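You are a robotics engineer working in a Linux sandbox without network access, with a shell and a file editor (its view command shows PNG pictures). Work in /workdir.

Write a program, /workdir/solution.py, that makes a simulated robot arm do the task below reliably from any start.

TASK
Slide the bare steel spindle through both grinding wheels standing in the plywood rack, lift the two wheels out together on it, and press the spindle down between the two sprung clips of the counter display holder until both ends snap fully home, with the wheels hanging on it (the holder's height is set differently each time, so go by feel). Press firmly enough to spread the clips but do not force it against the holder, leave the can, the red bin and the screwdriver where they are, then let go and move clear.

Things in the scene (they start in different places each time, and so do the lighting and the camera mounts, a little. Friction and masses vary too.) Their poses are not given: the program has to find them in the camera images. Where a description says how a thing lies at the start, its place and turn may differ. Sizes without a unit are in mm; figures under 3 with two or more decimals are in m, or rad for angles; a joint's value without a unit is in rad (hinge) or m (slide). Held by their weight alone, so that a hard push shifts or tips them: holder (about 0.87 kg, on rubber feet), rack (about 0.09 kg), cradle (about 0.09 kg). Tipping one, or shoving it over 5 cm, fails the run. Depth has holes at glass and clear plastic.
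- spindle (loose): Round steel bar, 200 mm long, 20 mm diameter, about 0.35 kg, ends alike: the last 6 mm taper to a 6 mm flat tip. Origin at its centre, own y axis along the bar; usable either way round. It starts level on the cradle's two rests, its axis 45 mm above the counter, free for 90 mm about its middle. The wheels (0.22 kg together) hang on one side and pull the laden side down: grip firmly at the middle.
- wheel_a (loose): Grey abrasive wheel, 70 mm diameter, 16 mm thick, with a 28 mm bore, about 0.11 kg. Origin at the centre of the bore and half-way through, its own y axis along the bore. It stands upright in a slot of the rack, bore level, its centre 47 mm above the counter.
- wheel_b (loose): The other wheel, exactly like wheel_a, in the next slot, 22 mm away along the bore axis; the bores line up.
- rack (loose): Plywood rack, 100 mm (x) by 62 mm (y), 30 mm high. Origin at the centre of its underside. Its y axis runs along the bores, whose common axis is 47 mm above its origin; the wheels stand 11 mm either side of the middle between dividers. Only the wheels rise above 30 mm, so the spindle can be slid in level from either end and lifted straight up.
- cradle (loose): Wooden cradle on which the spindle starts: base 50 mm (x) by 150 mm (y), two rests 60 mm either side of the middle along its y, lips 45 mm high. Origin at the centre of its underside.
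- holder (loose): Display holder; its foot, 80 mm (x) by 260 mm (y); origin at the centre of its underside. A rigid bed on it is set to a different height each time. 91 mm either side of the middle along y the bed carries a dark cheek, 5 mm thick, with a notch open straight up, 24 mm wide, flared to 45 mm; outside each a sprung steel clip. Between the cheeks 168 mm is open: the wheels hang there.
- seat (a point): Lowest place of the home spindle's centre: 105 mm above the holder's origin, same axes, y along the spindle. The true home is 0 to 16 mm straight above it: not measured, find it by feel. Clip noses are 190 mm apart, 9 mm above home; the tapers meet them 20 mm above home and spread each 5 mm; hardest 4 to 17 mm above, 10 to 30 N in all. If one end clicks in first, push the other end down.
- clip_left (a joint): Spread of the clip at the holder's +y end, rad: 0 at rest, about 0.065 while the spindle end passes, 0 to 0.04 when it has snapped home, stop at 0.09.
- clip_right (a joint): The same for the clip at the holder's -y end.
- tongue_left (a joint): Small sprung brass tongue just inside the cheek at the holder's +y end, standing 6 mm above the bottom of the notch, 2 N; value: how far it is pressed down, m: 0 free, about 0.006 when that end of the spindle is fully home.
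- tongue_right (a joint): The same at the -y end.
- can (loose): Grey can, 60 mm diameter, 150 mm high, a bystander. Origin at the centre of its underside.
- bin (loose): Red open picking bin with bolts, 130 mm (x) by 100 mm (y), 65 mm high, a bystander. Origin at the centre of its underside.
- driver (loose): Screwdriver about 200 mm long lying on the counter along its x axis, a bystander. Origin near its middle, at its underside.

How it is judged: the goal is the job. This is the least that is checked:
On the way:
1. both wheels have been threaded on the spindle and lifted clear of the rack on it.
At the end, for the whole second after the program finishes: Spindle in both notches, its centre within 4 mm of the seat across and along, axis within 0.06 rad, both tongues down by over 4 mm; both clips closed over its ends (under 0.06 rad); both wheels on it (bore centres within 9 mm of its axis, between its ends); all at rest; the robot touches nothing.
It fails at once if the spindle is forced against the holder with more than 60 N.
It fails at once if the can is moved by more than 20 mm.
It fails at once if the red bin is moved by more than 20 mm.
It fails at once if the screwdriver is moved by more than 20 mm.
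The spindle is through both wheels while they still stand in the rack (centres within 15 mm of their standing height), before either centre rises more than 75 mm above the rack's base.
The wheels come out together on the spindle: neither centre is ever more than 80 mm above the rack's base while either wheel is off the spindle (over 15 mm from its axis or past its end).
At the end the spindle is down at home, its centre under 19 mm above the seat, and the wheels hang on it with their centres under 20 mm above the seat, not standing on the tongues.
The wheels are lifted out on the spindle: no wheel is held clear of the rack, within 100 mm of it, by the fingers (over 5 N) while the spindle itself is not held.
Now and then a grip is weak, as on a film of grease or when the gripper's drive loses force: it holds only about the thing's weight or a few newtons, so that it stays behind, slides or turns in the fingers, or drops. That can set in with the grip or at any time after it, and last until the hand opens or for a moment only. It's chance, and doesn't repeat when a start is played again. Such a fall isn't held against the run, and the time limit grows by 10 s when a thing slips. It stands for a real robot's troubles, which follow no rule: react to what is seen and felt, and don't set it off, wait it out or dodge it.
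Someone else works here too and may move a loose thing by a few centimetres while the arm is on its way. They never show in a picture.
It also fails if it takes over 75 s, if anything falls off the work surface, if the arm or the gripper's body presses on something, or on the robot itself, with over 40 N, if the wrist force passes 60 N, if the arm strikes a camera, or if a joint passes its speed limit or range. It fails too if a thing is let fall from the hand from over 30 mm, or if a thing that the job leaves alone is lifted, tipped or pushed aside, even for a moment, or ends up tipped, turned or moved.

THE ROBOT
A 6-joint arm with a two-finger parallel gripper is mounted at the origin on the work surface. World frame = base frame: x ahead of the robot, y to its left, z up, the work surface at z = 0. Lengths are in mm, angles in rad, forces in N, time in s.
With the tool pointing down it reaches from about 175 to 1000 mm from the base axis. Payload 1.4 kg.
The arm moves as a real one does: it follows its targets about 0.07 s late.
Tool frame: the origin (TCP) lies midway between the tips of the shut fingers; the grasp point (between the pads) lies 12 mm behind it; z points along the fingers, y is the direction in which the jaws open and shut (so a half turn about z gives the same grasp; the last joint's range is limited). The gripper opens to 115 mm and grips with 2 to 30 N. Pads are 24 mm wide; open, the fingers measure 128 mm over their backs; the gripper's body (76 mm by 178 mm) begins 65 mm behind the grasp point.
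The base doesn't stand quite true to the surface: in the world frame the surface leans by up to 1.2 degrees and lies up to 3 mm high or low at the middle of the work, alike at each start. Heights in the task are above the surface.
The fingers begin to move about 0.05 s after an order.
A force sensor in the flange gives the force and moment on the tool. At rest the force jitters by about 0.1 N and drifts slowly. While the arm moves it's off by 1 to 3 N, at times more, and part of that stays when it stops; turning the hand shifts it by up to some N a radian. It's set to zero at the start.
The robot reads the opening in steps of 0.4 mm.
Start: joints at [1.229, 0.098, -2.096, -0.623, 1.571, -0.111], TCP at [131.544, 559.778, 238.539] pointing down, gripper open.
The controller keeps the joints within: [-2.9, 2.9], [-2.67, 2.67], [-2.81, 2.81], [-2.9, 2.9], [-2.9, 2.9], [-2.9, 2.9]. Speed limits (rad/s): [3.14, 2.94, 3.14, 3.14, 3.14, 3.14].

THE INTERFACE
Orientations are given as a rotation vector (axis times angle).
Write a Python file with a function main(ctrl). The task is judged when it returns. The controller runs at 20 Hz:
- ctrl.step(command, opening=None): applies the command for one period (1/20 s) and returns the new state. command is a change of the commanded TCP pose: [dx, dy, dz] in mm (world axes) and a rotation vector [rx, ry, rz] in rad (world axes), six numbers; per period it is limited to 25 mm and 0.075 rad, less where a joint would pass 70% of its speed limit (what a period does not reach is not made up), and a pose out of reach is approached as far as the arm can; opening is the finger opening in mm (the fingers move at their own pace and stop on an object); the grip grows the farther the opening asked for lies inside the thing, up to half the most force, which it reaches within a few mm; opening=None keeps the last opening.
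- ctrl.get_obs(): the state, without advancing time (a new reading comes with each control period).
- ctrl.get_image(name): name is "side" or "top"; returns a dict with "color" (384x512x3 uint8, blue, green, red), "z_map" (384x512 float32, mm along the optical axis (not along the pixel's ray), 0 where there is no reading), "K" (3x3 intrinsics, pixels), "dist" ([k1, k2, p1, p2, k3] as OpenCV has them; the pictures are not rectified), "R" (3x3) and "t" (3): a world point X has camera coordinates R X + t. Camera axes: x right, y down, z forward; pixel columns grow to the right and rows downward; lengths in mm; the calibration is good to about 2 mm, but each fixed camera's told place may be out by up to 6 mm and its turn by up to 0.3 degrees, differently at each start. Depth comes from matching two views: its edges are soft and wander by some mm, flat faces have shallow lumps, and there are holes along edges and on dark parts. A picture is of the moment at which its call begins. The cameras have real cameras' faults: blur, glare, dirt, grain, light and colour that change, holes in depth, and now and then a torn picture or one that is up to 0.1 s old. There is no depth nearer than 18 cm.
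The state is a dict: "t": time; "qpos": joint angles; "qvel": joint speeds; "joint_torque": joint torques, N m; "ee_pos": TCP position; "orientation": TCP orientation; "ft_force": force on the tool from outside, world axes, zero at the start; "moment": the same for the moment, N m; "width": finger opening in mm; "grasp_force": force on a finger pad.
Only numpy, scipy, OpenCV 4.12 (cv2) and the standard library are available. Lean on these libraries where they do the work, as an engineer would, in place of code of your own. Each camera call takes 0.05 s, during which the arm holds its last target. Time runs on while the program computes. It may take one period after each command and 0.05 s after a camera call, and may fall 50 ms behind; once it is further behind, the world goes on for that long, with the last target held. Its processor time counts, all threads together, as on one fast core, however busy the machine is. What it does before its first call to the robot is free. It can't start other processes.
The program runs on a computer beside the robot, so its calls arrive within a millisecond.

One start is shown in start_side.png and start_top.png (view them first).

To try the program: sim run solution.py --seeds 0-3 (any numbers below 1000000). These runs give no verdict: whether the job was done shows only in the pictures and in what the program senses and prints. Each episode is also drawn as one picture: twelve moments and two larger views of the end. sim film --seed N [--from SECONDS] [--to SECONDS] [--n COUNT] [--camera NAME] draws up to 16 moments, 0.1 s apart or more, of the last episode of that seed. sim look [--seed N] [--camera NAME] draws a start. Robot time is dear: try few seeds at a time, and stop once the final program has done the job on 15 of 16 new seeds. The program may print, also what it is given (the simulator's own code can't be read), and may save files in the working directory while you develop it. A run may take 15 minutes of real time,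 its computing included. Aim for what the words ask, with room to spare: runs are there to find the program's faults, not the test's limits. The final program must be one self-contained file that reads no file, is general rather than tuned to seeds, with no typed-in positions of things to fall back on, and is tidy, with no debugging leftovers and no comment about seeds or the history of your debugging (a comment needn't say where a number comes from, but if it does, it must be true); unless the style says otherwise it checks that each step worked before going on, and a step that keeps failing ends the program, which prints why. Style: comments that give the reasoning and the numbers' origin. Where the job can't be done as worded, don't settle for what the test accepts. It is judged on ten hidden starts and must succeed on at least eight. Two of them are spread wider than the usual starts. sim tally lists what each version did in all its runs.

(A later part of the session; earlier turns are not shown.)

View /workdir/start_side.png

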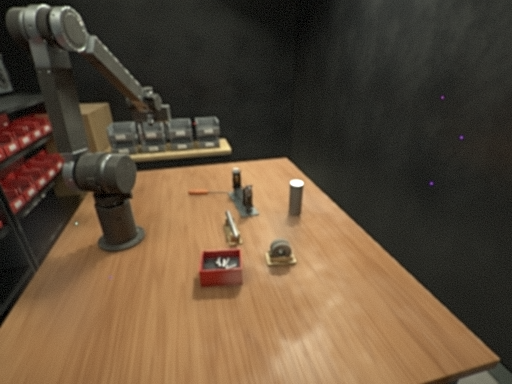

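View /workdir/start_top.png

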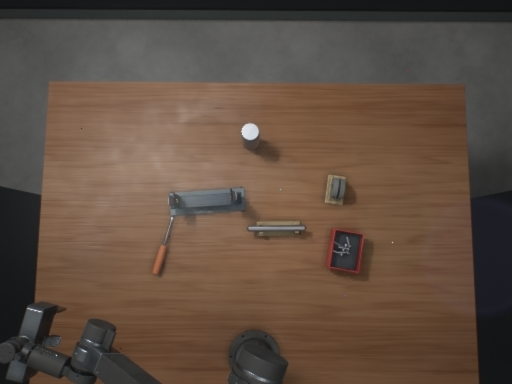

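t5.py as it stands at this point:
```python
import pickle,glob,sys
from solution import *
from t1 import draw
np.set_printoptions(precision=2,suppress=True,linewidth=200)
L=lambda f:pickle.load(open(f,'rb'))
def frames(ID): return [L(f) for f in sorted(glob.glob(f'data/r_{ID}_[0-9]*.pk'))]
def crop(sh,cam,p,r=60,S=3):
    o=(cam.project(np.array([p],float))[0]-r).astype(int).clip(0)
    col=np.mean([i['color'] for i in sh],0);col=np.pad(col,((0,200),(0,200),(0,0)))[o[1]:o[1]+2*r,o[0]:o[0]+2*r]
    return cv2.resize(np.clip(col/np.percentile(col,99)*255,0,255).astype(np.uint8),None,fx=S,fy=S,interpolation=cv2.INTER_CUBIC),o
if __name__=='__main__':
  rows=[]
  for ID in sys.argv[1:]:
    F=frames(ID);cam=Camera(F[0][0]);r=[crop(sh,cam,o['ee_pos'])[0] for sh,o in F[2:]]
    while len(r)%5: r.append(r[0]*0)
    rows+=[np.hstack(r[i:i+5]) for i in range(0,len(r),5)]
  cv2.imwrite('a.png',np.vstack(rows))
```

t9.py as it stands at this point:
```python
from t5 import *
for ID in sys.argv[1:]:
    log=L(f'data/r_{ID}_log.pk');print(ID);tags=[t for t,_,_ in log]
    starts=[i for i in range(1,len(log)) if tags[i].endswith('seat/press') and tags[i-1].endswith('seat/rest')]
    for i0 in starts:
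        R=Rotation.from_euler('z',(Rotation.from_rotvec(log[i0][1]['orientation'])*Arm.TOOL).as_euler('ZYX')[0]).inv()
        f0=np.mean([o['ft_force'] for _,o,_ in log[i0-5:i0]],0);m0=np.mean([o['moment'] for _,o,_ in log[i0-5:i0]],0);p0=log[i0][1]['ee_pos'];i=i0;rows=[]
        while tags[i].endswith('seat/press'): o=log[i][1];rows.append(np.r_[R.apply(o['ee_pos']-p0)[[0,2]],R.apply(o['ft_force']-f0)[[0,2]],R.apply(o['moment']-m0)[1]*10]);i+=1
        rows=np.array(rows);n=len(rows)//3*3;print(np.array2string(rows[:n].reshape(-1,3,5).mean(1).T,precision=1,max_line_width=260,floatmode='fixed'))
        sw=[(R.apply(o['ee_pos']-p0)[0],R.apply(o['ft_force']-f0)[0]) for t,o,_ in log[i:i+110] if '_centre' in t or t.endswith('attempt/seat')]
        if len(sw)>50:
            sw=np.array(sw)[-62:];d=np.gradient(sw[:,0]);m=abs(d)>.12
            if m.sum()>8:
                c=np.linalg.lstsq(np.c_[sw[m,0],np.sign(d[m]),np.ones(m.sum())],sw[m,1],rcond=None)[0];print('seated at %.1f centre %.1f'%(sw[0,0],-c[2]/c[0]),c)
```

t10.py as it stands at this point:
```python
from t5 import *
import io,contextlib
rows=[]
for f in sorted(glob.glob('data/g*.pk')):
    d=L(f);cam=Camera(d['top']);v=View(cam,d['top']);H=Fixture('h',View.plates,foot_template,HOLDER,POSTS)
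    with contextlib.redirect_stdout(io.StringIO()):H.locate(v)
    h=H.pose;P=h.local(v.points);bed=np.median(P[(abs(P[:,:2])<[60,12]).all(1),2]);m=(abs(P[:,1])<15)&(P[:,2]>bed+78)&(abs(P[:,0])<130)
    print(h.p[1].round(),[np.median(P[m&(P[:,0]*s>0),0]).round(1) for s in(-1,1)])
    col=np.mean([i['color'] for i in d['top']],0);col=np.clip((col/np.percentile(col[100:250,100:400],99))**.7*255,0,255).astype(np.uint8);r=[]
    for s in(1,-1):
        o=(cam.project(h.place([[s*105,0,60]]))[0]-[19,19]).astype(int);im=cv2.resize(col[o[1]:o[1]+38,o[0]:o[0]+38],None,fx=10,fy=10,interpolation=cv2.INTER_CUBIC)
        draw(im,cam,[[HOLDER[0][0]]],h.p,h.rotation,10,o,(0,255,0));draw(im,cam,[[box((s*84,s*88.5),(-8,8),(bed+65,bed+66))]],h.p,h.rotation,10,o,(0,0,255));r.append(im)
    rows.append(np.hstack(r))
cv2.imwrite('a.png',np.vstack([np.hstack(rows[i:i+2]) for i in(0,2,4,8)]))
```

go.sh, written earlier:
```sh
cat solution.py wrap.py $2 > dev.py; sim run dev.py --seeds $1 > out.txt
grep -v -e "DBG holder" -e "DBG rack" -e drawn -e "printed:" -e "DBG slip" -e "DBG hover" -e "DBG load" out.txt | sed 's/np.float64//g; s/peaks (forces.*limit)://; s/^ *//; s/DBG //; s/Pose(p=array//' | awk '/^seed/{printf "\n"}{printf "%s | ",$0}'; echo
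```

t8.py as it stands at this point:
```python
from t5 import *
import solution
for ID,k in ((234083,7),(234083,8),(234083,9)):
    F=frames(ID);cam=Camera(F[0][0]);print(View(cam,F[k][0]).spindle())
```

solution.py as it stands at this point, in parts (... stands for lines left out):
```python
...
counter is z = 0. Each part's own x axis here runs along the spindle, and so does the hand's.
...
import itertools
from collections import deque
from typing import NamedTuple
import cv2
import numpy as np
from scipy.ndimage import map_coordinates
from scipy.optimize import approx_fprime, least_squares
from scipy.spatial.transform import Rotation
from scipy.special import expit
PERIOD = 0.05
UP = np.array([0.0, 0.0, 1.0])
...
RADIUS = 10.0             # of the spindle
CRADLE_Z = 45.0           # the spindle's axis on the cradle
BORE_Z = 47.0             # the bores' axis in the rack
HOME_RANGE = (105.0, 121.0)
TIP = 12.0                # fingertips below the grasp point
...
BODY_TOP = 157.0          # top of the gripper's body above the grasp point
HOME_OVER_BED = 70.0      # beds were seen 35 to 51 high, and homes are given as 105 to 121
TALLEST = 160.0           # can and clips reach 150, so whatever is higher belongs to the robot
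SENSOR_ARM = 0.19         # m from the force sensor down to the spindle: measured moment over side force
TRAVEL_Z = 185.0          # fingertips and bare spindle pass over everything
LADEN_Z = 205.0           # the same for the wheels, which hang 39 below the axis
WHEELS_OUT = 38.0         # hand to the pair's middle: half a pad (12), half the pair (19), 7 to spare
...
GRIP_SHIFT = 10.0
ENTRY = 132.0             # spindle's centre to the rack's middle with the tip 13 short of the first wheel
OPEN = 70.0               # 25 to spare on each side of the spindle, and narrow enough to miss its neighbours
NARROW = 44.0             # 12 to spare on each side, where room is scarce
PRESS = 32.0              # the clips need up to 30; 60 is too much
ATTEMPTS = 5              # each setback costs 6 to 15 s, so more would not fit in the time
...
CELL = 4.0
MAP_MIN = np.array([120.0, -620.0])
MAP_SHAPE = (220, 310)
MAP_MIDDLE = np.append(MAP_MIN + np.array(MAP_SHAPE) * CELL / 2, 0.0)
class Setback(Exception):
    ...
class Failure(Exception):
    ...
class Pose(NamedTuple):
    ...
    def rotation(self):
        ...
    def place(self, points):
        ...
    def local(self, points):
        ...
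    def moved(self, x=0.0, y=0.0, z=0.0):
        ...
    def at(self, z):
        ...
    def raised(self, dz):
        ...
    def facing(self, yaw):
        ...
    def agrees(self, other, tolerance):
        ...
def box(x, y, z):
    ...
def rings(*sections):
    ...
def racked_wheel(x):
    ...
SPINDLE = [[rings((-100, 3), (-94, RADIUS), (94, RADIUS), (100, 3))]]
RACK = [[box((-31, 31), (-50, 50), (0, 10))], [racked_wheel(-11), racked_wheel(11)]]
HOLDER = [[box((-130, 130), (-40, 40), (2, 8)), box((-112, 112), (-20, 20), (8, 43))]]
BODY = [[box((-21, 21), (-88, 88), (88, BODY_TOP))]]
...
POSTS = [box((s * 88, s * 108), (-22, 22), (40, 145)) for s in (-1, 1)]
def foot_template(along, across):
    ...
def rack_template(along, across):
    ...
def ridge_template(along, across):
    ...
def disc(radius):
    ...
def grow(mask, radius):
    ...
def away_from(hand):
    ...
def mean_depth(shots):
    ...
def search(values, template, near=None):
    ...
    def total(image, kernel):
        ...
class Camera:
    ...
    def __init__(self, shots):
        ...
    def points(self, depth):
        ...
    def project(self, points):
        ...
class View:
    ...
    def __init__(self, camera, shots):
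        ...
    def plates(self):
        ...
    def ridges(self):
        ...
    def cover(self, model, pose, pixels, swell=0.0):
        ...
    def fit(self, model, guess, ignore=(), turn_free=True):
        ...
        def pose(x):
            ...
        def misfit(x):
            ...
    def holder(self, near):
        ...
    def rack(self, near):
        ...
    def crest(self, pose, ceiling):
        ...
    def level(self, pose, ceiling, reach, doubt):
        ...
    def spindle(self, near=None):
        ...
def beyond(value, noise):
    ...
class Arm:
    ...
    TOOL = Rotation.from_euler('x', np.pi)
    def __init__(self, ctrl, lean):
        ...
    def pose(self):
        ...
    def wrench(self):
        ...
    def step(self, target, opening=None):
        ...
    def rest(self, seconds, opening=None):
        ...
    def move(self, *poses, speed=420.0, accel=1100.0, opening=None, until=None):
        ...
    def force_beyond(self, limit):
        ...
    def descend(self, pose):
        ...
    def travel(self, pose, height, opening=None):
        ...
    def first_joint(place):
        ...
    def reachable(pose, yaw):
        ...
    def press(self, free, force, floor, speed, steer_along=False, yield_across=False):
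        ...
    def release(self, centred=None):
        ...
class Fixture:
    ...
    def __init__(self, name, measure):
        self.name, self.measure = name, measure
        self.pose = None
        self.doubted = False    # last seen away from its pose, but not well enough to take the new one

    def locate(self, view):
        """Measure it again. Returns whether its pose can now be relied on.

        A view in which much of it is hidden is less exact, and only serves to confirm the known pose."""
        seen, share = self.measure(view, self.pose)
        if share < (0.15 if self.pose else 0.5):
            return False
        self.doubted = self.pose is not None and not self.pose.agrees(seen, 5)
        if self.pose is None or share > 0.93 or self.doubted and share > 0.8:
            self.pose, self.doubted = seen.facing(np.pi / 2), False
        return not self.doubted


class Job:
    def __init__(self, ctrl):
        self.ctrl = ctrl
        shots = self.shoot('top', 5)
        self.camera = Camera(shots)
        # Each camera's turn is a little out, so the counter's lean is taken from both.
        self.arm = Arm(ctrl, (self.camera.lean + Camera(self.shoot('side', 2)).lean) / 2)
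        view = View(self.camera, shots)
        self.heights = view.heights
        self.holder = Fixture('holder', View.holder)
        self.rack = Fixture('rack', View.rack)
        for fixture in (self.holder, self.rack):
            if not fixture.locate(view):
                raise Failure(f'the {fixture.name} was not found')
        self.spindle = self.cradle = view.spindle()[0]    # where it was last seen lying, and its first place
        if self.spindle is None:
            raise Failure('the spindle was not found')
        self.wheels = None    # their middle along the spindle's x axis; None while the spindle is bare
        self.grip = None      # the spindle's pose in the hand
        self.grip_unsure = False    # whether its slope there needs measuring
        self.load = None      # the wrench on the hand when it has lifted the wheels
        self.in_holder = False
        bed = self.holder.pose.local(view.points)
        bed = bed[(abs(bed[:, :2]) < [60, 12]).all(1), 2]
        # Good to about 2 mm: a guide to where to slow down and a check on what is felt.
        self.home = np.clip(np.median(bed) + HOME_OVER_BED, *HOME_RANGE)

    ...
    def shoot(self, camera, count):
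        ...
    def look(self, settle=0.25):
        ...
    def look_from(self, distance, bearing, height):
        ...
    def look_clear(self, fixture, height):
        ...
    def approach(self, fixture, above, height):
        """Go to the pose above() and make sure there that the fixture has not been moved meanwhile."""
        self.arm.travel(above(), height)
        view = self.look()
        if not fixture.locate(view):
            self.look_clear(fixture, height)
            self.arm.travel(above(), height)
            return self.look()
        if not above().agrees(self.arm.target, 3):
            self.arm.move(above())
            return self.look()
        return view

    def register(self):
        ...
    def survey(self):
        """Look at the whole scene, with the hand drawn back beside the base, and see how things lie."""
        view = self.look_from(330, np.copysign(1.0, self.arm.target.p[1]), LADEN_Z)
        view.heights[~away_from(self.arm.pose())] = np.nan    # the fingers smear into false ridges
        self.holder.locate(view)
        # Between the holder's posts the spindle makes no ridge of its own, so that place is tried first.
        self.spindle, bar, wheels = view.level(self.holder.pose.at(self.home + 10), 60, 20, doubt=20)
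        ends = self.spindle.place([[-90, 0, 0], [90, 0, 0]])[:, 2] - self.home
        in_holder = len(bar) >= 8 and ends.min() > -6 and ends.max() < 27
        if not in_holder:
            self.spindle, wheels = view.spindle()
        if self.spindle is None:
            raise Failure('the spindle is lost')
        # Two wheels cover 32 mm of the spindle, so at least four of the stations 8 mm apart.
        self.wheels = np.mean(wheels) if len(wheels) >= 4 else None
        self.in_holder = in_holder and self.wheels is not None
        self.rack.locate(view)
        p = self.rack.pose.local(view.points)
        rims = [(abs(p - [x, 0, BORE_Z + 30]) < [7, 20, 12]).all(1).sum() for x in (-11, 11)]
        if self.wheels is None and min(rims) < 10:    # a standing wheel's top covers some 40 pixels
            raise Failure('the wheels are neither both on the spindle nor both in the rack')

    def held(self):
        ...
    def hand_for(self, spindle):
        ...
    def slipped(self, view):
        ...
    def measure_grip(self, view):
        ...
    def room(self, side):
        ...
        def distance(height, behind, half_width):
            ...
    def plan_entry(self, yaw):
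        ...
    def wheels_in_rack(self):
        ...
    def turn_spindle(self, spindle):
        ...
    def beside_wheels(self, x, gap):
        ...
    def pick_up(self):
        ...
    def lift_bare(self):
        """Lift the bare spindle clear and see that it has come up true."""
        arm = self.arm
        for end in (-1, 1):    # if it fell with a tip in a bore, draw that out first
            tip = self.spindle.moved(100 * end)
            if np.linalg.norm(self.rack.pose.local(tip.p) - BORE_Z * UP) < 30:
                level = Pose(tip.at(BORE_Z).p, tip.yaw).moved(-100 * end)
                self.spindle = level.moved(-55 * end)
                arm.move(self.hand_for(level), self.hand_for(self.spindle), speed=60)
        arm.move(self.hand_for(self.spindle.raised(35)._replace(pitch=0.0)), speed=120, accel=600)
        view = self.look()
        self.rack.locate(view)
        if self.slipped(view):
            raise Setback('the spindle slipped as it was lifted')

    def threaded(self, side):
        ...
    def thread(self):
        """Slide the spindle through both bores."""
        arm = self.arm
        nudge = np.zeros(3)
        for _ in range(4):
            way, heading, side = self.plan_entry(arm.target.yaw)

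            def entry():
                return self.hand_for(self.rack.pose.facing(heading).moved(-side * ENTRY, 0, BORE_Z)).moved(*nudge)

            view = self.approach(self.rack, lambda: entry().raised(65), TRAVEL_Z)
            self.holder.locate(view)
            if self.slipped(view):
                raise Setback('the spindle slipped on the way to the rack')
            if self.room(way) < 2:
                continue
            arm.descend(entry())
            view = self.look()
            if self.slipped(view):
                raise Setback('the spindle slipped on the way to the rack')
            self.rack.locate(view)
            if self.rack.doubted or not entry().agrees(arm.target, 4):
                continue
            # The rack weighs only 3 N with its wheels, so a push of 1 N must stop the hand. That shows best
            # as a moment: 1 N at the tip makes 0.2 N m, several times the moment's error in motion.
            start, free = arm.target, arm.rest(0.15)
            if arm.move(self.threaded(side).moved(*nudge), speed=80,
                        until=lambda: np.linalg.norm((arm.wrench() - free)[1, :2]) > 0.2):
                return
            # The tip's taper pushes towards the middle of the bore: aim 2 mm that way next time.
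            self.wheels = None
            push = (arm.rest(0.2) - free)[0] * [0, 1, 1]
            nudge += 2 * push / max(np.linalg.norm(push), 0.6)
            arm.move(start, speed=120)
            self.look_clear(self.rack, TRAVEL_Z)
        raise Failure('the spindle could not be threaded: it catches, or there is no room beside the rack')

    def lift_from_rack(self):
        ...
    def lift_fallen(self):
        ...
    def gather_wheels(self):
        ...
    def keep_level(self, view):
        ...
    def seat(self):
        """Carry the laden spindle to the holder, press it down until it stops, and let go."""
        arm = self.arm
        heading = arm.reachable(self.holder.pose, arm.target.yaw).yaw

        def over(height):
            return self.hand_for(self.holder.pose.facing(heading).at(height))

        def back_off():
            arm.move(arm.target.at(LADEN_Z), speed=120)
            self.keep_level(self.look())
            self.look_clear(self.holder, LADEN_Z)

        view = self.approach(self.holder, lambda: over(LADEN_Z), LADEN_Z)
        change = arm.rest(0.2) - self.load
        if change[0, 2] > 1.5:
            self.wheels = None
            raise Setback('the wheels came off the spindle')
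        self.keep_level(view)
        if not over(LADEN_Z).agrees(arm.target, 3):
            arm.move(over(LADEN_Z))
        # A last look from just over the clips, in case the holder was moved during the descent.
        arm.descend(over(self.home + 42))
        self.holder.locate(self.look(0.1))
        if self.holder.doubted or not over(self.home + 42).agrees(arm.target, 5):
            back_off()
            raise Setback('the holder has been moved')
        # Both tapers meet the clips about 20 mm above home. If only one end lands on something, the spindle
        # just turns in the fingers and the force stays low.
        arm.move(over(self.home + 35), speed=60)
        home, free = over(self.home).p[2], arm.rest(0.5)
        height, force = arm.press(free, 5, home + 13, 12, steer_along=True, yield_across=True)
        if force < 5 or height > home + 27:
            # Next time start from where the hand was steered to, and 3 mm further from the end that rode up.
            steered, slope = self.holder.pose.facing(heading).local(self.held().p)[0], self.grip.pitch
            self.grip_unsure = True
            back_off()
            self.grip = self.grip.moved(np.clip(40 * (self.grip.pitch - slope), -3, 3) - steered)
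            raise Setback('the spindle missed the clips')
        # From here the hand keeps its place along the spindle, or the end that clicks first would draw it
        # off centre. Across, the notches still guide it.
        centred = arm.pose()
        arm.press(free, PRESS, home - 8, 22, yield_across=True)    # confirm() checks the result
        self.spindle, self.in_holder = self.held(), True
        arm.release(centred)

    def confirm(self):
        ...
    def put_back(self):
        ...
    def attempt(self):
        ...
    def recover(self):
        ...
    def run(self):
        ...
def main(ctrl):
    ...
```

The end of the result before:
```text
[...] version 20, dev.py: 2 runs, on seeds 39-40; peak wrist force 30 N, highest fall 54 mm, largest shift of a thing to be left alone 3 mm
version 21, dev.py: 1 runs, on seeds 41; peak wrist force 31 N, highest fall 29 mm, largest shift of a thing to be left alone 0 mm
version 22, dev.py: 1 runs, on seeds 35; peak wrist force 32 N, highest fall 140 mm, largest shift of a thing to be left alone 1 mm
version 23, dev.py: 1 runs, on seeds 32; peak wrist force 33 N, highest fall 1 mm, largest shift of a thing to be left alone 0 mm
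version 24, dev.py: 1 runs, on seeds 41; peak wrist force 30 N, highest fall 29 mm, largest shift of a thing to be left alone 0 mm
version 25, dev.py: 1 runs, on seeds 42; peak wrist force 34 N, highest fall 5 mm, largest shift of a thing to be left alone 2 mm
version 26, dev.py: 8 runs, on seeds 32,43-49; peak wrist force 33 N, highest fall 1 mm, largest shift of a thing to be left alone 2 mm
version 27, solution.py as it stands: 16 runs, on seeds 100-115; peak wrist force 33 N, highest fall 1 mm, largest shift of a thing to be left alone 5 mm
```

```bash
cd /workdir; sim film --seed 104 --from 11 --to 26 --n 16 --camera top; cat dbg_version.py wrap.py > dev.py; sim run dev.py --seeds 104
```

```text
picture: /workdir/pics/part_3_104.png
seed 104: ran (25.95 s, 2.35 s of it while the program computed)
  peaks (forces smoothed over 0.04 s; joint_speed as a share of its limit): {'wrist_N': 5.53, 'joint_speed': 0.44}
  printed:
    ID 111853
    DBG holder 1.0 None
    DBG rack 1.0 None
    DBG reg [-6.1  1.6  2.5] 0.65 111.1
    DBG hover [0.1 0.3 0. ]
    DBG rack 1.0 (array([-0.1,  0. ,  0. ]), np.float64(0.001))
    DBG slip? [np.float64(-0.8), np.float64(0.7)]
    DBG rack 0.54 (array([ 1.3, -0.2,  0. ]), np.float64(-0.006))
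    DBG holder 1.0 (array([ 0.2, -0.1,  0. ]), np.float64(-0.0))
    DBG slip? [np.float64(1.4)]
    DBG room 154 327 1 1 [-9.9  0.  -1.4]
    DBG slip? [np.float64(2.4)]
    DBG rack 0.75 (array([5.2, 1.2, 0. ]), np.float64(0.114))
    DBG rack 0.54 (array([ 0.9, -0.1,  0. ]), np.float64(-0.001))
    DBG holder 1.0 (array([ 0., -0.,  0.]), np.float64(0.0))
    DBG slip? [np.float64(1.2), np.float64(3.3)]
    DBG room 152 326 1 1 [-9.9  0.  -1.4]
    DBG slip? [np.float64(1.9), np.float64(1.5)]
    DBG rack 0.76 (array([5.3, 1.3, 0. ]), np.float64(0.114))
    DBG rack 0.54 (array([ 1.2, -0.6,  0. ]), np.float64(-0.005))
    DBG holder 1.0 (array([-0.,  0.,  0.]), np.float64(0.0))
    DBG slip? [np.float64(0.9)]
    DBG room 155 285 1 1 [-9.9  0.  -1.4]
    DBG slip? [np.float64(0.4), np.float64(2.0)]
    DBG rack 0.73 (array([5.4, 1.5, 0. ]), np.float64(0.165))
    DBG rack 0.54 (array([ 1.4, -0.3,  0. ]), np.float64(-0.006))
    DBG holder 1.0 (array([-0.1,  0. ,  0. ]), np.float64(0.0))
    DBG slip? [np.float64(1.3)]
    DBG room 154 284 1 1 [-9.9  0.  -1.4]
    DBG slip? [np.float64(2.2), np.float64(6.8)]
    DBG rack 0.72 (array([5.3, 1.3, 0. ]), np.float64(0.13))
    Stopped: the spindle could not be threaded: it catches, or there is no room beside the rack
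seed 104 drawn, picture: /workdir/pics/film_97_104.png
1 run
```

```bash
cd /workdir; cat > t9.py <<'E'
from t5 import *
F=frames(111853);cam=Camera(F[0][0]);v0=View(cam,F[0][0]);rk=v0.rack(None)[0].facing(np.pi/2);print(rk)
ims=[]
for k in (0,4,5,9):
    sh,o=F[k];v=View(cam,sh)
    rough=search(v.heights,rack_template,rk);p1=v.fit(RACK,rough)[0];s,share=v.rack(rk)
    print(k,o['ee_pos'],[(rk.local(q.p).round(1),round(q.facing(rk.yaw).yaw-rk.yaw,3)) for q in (rough,p1,s)],share)
    im,oo=crop(sh,cam,rk.p+[0,-20,40],40,6)
    g=cv2.resize((v.grey[oo[1]:oo[1]+80,oo[0]:oo[0]+80].clip(0,1)*255).astype(np.uint8),None,fx=6,fy=6,interpolation=0);g=cv2.cvtColor(g,8)
    for q,c in ((rk,(0,255,0)),(s,(0,0,255))):
        for sol in sum(RACK,[]):
            h=cv2.convexHull(((cam.project(q.place(sol))-oo+.5)*6).astype(np.int32));cv2.polylines(g,[h],True,c)
    ims.append(np.vstack([im,g]))
cv2.imwrite('a.png',np.hstack(ims))
E
python3 t9.py; sed -n 275,296p solution.py; ls data | grep -c log
```

View /workdir/a.png

```text
Pose(p=array([571.3 , 371.37,   0.  ]), yaw=np.float64(1.4682069020209985), pitch=0.0)
0 [131.5  559.66 238.07] [(array([-3.3, -1. ,  0. ]), np.float64(0.0)), (array([0., 0., 0.]), np.float64(0.0)), (array([-0.,  0.,  0.]), np.float64(0.0))] 1.0
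4 [565.81 249.61  97.77] [(array([0.3, 3.3, 0. ]), np.float64(0.0)), (array([ 1.1, -0.2,  0. ]), np.float64(-0.044)), (array([ 1.2, -0.2,  0. ]), np.float64(0.009))] 0.5425531914893617
5 [565.44 248.85  32.07] [(array([ 0.7, -0.6,  0. ]), np.float64(0.0)), (array([5.1, 1. , 0. ]), np.float64(0.097)), (array([5.1, 1.2, 0. ]), np.float64(0.115))] 0.75
9 [565.44 248.85  32.06] [(array([-3.7,  2.9,  0. ]), np.float64(0.0)), (array([5.4, 1.1, 0. ]), np.float64(0.095)), (array([5.4, 1.5, 0. ]), np.float64(0.165))] 0.7291666666666666
        return np.array(layers)

    def fit(self, model, guess, ignore=(), turn_free=True):
        """Shift and turn a model until its outline matches the greyness picture.

        Returns the pose and the share of the outline that could be used."""
        solids = guess.place(np.vstack(sum(model, [])))
        corners = self.camera.project(solids)
        lo, hi = (corners.min(0) - 12).clip(0).astype(int), (corners.max(0) + 12).clip(0).astype(int)
        grey, z = (image[lo[1]:hi[1], lo[0]:hi[0]] for image in (self.grey, self.z))
        if grey.size == 0:
            return guess, 0.0
        pixels = np.dstack(np.indices(grey.shape)[::-1]) + lo
        hidden = grow(z > solids[:, 2].max() + 60, 2)
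        # Unknowns: x, y, turn (as mm at a 100 mm arm) and a swelling of the outline in pixels, which
        # absorbs the bleeding of colour. Weak springs hold whatever the picture leaves open.
        springs = np.array([0.02, 0.02, 0.02 if turn_free else 30.0, 2.0])

        def pose(x):
            return Pose(guess.p + [x[0], x[1], 0], guess.yaw + x[2] / 100, guess.pitch)

        def misfit(x):
1
```

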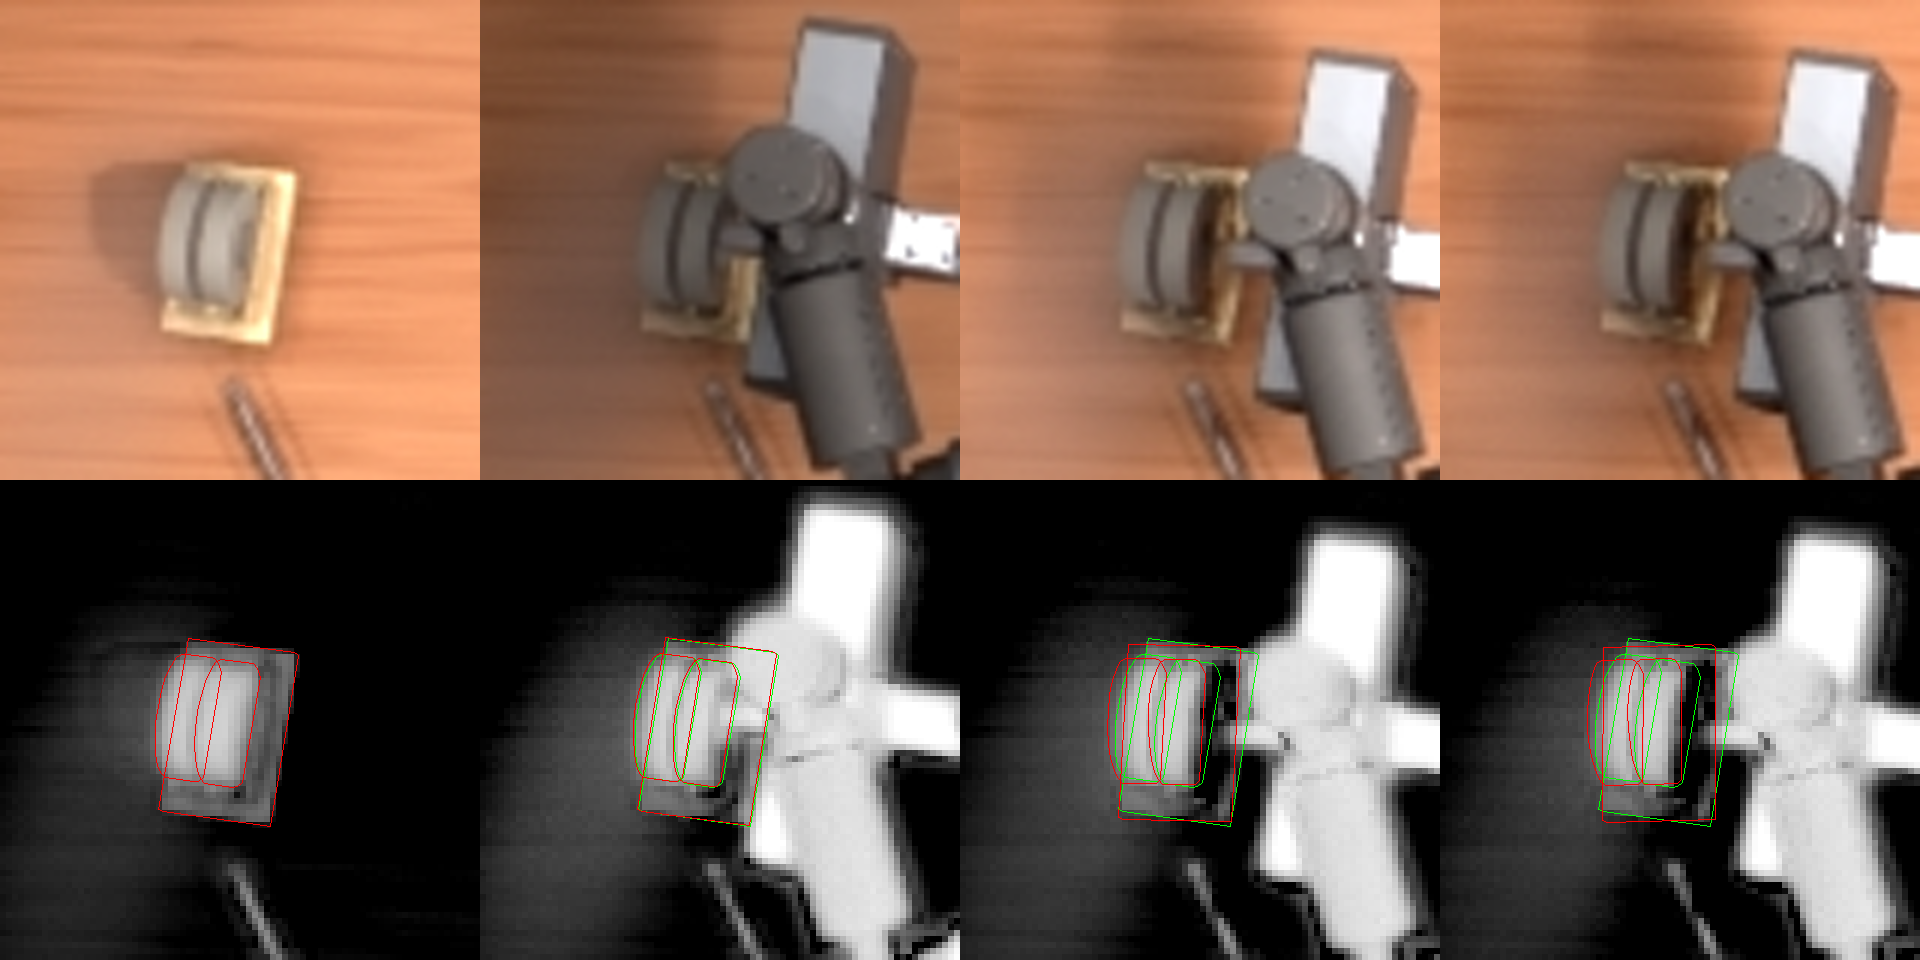

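```bash
cd /workdir; cp solution.py v27.py; grep -o "upsets.*" final.txt; cat > e.py <<'E'
exec(open('edit.py').read())
rep('''not well enough to take the new one

    def locate(self, view):
        """Measure it again. Returns whether its pose can now be relied on.

        A view in which much of it is hidden is less exact, and only serves to confirm the known pose."""
''','''not well enough to take the new one
        self.slack = 5.0        # the least shift that counts as a move

    def locate(self, view, close=False):
        """Measure it again. Returns whether its pose can now be relied on.

        A view in which much of it is hidden, or the hand is close enough to shade it, is less exact and
        only serves to confirm the known pose."""
''')
rep('''        self.doubted = self.pose is not None and not self.pose.agrees(seen, 5)
        if self.pose is None or share > 0.93 or self.doubted and share > 0.8:
''','''        if self.doubted and self.pose.agrees(seen, 3):
            # A false alarm, which the same view would raise again. The hand's shadow can bias a reading by
            # 10 mm, while a real move is of some centimetres.
            self.slack = 15.0
        self.doubted = self.pose is not None and not self.pose.agrees(seen, self.slack)
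        if not close and (self.pose is None or share > 0.93 or self.doubted and share > 0.8):
''')
rep('''        if not fixture.locate(view):
            self.look_clear(fixture, height)
            self.arm.travel(above(), height)
            return self.look()
        if not above().agrees(self.arm.target, 3):
            self.arm.move(above())
            return self.look()
        return view
''','''        if fixture.locate(view, close=True):
            return view
        self.look_clear(fixture, height)
        self.arm.travel(above(), height)
        return self.look()
''')
rep('''            if self.room(way) < 2:
                continue
''','''            if self.room(way) < 2:
                trouble = 'there is no room beside the rack'
                continue
''')
rep('''            self.rack.locate(view)
            if self.rack.doubted or not entry().agrees(arm.target, 4):
                continue
''','''            self.rack.locate(view, close=True)
            if self.rack.doubted:
                trouble = 'the rack is not where it was'
                continue
''')
rep('''            self.wheels = None
            push = ''','''            self.wheels, trouble = None, 'it catches on the wheels'
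            push = ''')
rep("""Failure('the spindle could not be threaded: it catches, or there is no room beside the rack')""","""Failure(f'the spindle could not be threaded: {trouble}')""")
rep('''        self.holder.locate(self.look(0.1))
        if self.holder.doubted or not over(self.home + 42).agrees(arm.target, 5):
''','''        self.holder.locate(self.look(0.1), close=True)
        if self.holder.doubted:
''')
save()
E
python3 e.py; diff v27.py solution.py; python3 -c "import solution"; sim run solution.py --seeds 104; sim tally | tail -1
```

```text
upsets: ['holder was moved 26 mm at 7.5 s']
upsets: ['holder was moved 18 mm at 5.0 s']
upsets: ['holder was moved 29 mm at 19.0 s']
upsets: ['holder was moved 27 mm at 19.1 s']
541a542
>         self.slack = 5.0        # the least shift that counts as a move
543c544
<     def locate(self, view):
---
>     def locate(self, view, close=False):
546c547,548
<         A view in which much of it is hidden is less exact, and only serves to confirm the known pose."""
---
>         A view in which much of it is hidden, or the hand is close enough to shade it, is less exact and
>         only serves to confirm the known pose."""
550,551c552,557
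<         self.doubted = self.pose is not None and not self.pose.agrees(seen, 5)
<         if self.pose is None or share > 0.93 or self.doubted and share > 0.8:
---
>         if self.doubted and self.pose.agrees(seen, 3):
>             # A false alarm, which the same view would raise again. The hand's shadow can bias a reading by
>             # 10 mm, while a real move is of some centimetres.
>             self.slack = 15.0
>         self.doubted = self.pose is not None and not self.pose.agrees(seen, self.slack)
>         if not close and (self.pose is None or share > 0.93 or self.doubted and share > 0.8):
615,622c621,625
<         if not fixture.locate(view):
<             self.look_clear(fixture, height)
<             self.arm.travel(above(), height)
<             return self.look()
<         if not above().agrees(self.arm.target, 3):
<             self.arm.move(above())
<             return self.look()
<         return view
---
>         if fixture.locate(view, close=True):
>             return view
>         self.look_clear(fixture, height)
>         self.arm.travel(above(), height)
>         return self.look()
790a794
>                 trouble = 'there is no room beside the rack'
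796,797c800,802
<             self.rack.locate(view)
<             if self.rack.doubted or not entry().agrees(arm.target, 4):
---
>             self.rack.locate(view, close=True)
>             if self.rack.doubted:
>                 trouble = 'the rack is not where it was'
806c811
<             self.wheels = None
---
>             self.wheels, trouble = None, 'it catches on the wheels'
811c816
<         raise Failure('the spindle could not be threaded: it catches, or there is no room beside the rack')
---
>         raise Failure(f'the spindle could not be threaded: {trouble}')
884,885c889,890
<         self.holder.locate(self.look(0.1))
<         if self.holder.doubted or not over(self.home + 42).agrees(arm.target, 5):
---
>         self.holder.locate(self.look(0.1), close=True)
>         if self.holder.doubted:
seed 104: ran (39.55 s, 2.1 s of it while the program computed)
  peaks (forces smoothed over 0.04 s; joint_speed as a share of its limit): {'wrist_N': 31.09, 'joint_speed': 0.44}
  printed:
    Felt the spindle -0.6 mm from the expected home, level to 0.2 mm.
    Done: the spindle is home with both wheels on it.
seed 104 drawn, picture: /workdir/pics/film_98_104.png
1 run
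version 29, solution.py as it stands: 1 runs, on seeds 104; peak wrist force 31 N, highest fall 1 mm, largest shift of a thing to be left alone 2 mm
```

```bash
cd /workdir; sed -i 's/self.slack = 15.0/self.slack = 12.0/' solution.py; : > final2.txt
for s in 200-203 204-207; do sim run solution.py --seeds $s | tee -a final2.txt | grep -v -e drawn -e printed: | sed 's/peaks (forces.*limit)://'; sim tally | tail -1; done
```

```text
seed 200: ran (34.73 s, 1.72 s of it while the program computed)
   {'wrist_N': 30.83, 'joint_speed': 0.52}
    Felt the spindle -1.1 mm from the expected home, level to 0.1 mm.
    Done: the spindle is home with both wheels on it.
seed 201: ran (35.16 s, 1.86 s of it while the program computed)
   {'wrist_N': 31.38, 'joint_speed': 0.41}
    Felt the spindle -0.7 mm from the expected home, level to 0.0 mm.
    Done: the spindle is home with both wheels on it.
seed 202: ran (36.37 s, 1.82 s of it while the program computed)
   {'wrist_N': 31.34, 'joint_speed': 0.37}
    Felt the spindle -0.8 mm from the expected home, level to 0.0 mm.
    Done: the spindle is home with both wheels on it.
seed 203: ran (35.33 s, 1.73 s of it while the program computed)
   {'wrist_N': 32.56, 'joint_speed': 0.45}; upsets: ['holder was moved 23 mm at 5.9 s']
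    Felt the spindle +0.0 mm from the expected home, level to 0.4 mm.
    Done: the spindle is home with both wheels on it.
4 run
version 30, solution.py as it stands: 4 runs, on seeds 200-203; peak wrist force 33 N, highest fall 1 mm, largest shift of a thing to be left alone 3 mm
seed 204: ran (34.94 s, 1.99 s of it while the program computed)
   {'wrist_N': 33.54, 'joint_speed': 0.41}
    Felt the spindle -0.3 mm from the expected home, level to 0.0 mm.
    Done: the spindle is home with both wheels on it.
seed 205: ran (19.16 s, 1.91 s of it while the program computed)
   {'wrist_N': 5.16, 'joint_speed': 0.44}
    Stopped: the spindle could not be threaded: there is no room beside the rack
seed 206: ran (40.92 s, 1.92 s of it while the program computed)
   {'wrist_N': 30.73, 'joint_speed': 0.38}; upsets: ['holder was moved 22 mm at 20.0 s']
    Setback: the holder has been moved
    Felt the spindle -0.6 mm from the expected home, level to 0.2 mm.
    Done: the spindle is home with both wheels on it.
seed 207: ran (45.8 s, 2.45 s of it while the program computed)
   {'wrist_N': 30.15, 'joint_speed': 0.38}; upsets: ['holder was moved 16 mm at 4.3 s']
    Setback: the spindle slipped as it was lifted
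    Felt the spindle -0.7 mm from the expected home, level to 0.2 mm.
    Done: the spindle is home with both wheels on it.
4 run
version 30, solution.py as it stands: 8 runs, on seeds 200-207; peak wrist force 34 N, highest fall 1 mm, largest shift of a thing to be left alone 3 mm
```

```bash
cd /workdir; ls pics/*_205.png; cp pics/film_*_205.png b.png; ./go.sh 205 2>/dev/null || sh go.sh 205
```

View /workdir/b.png

```text
pics/film_106_205.png

seed 205: ran (19.02 s, 1.82 s of it while the program computed) | {'wrist_N': 5.16, 'joint_speed': 0.44} | ID 66120 | Stopped: the spindle could not be threaded: there is no room beside the rack | 1 run |
```

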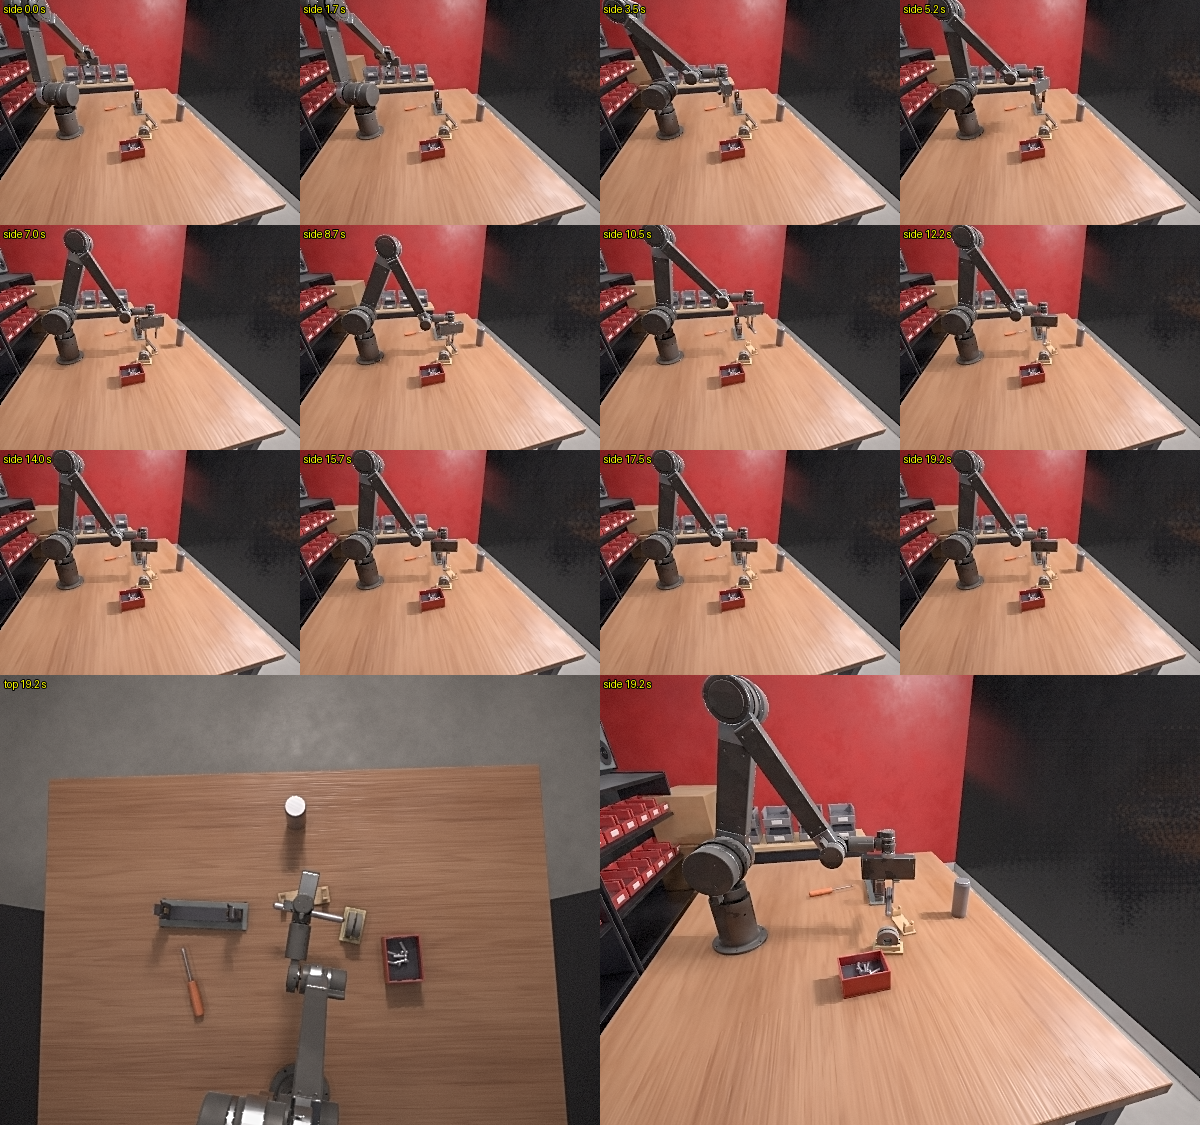

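```bash
cd /workdir; cat > t10.py <<'E'
from t5 import *
F=frames(66120);cam=Camera(F[0][0]);v0=View(cam,F[0][0]);rk=v0.rack(None)[0].facing(np.pi/2);sp=v0.spindle()[0];print(rk,sp)
print('spindle in rack',rk.local(sp.place([[-100,0,0],[-60,0,0],[0,0,0],[60,0,0],[100,0,0]])))
ims=[]
for k in (0,4):
    sh,o=F[k];v=View(cam,sh)
    im,oo=crop(sh,cam,rk.p+[0,40,40],80,5)
    h=np.nan_to_num(v.z[oo[1]:oo[1]+160,oo[0]:oo[0]+160])
    g=cv2.applyColorMap(cv2.resize((h/80*255).clip(0,255).astype(np.uint8),None,fx=5,fy=5,interpolation=0),cv2.COLORMAP_JET)
    for I in (im,g):
      for s in (1,-1):
        h=cv2.convexHull(((cam.project(rk.place(box((s*32,s*232),(-10,10),(40,))))-oo+.5)*5).astype(np.int32));cv2.polylines(I,[h],True,(0,255,0))
    ims.append(np.vstack([im,g]))
cv2.imwrite('a.png',np.hstack(ims))
E
python3 t10.py
```

View /workdir/a.png

```text
Pose(p=array([ 477.47, -164.44,    0.  ]), yaw=np.float64(1.3219063596119296), pitch=0.0) Pose(p=array([561.36, -26.61,  45.  ]), yaw=np.float64(1.7082865813593127), pitch=0.0)
spindle in rack [[ 61.62 -85.04  45.  ]
 [ 98.67 -69.96  45.  ]
 [154.25 -47.35  45.  ]
 [209.82 -24.74  45.  ]
 [246.87  -9.67  45.  ]]
```

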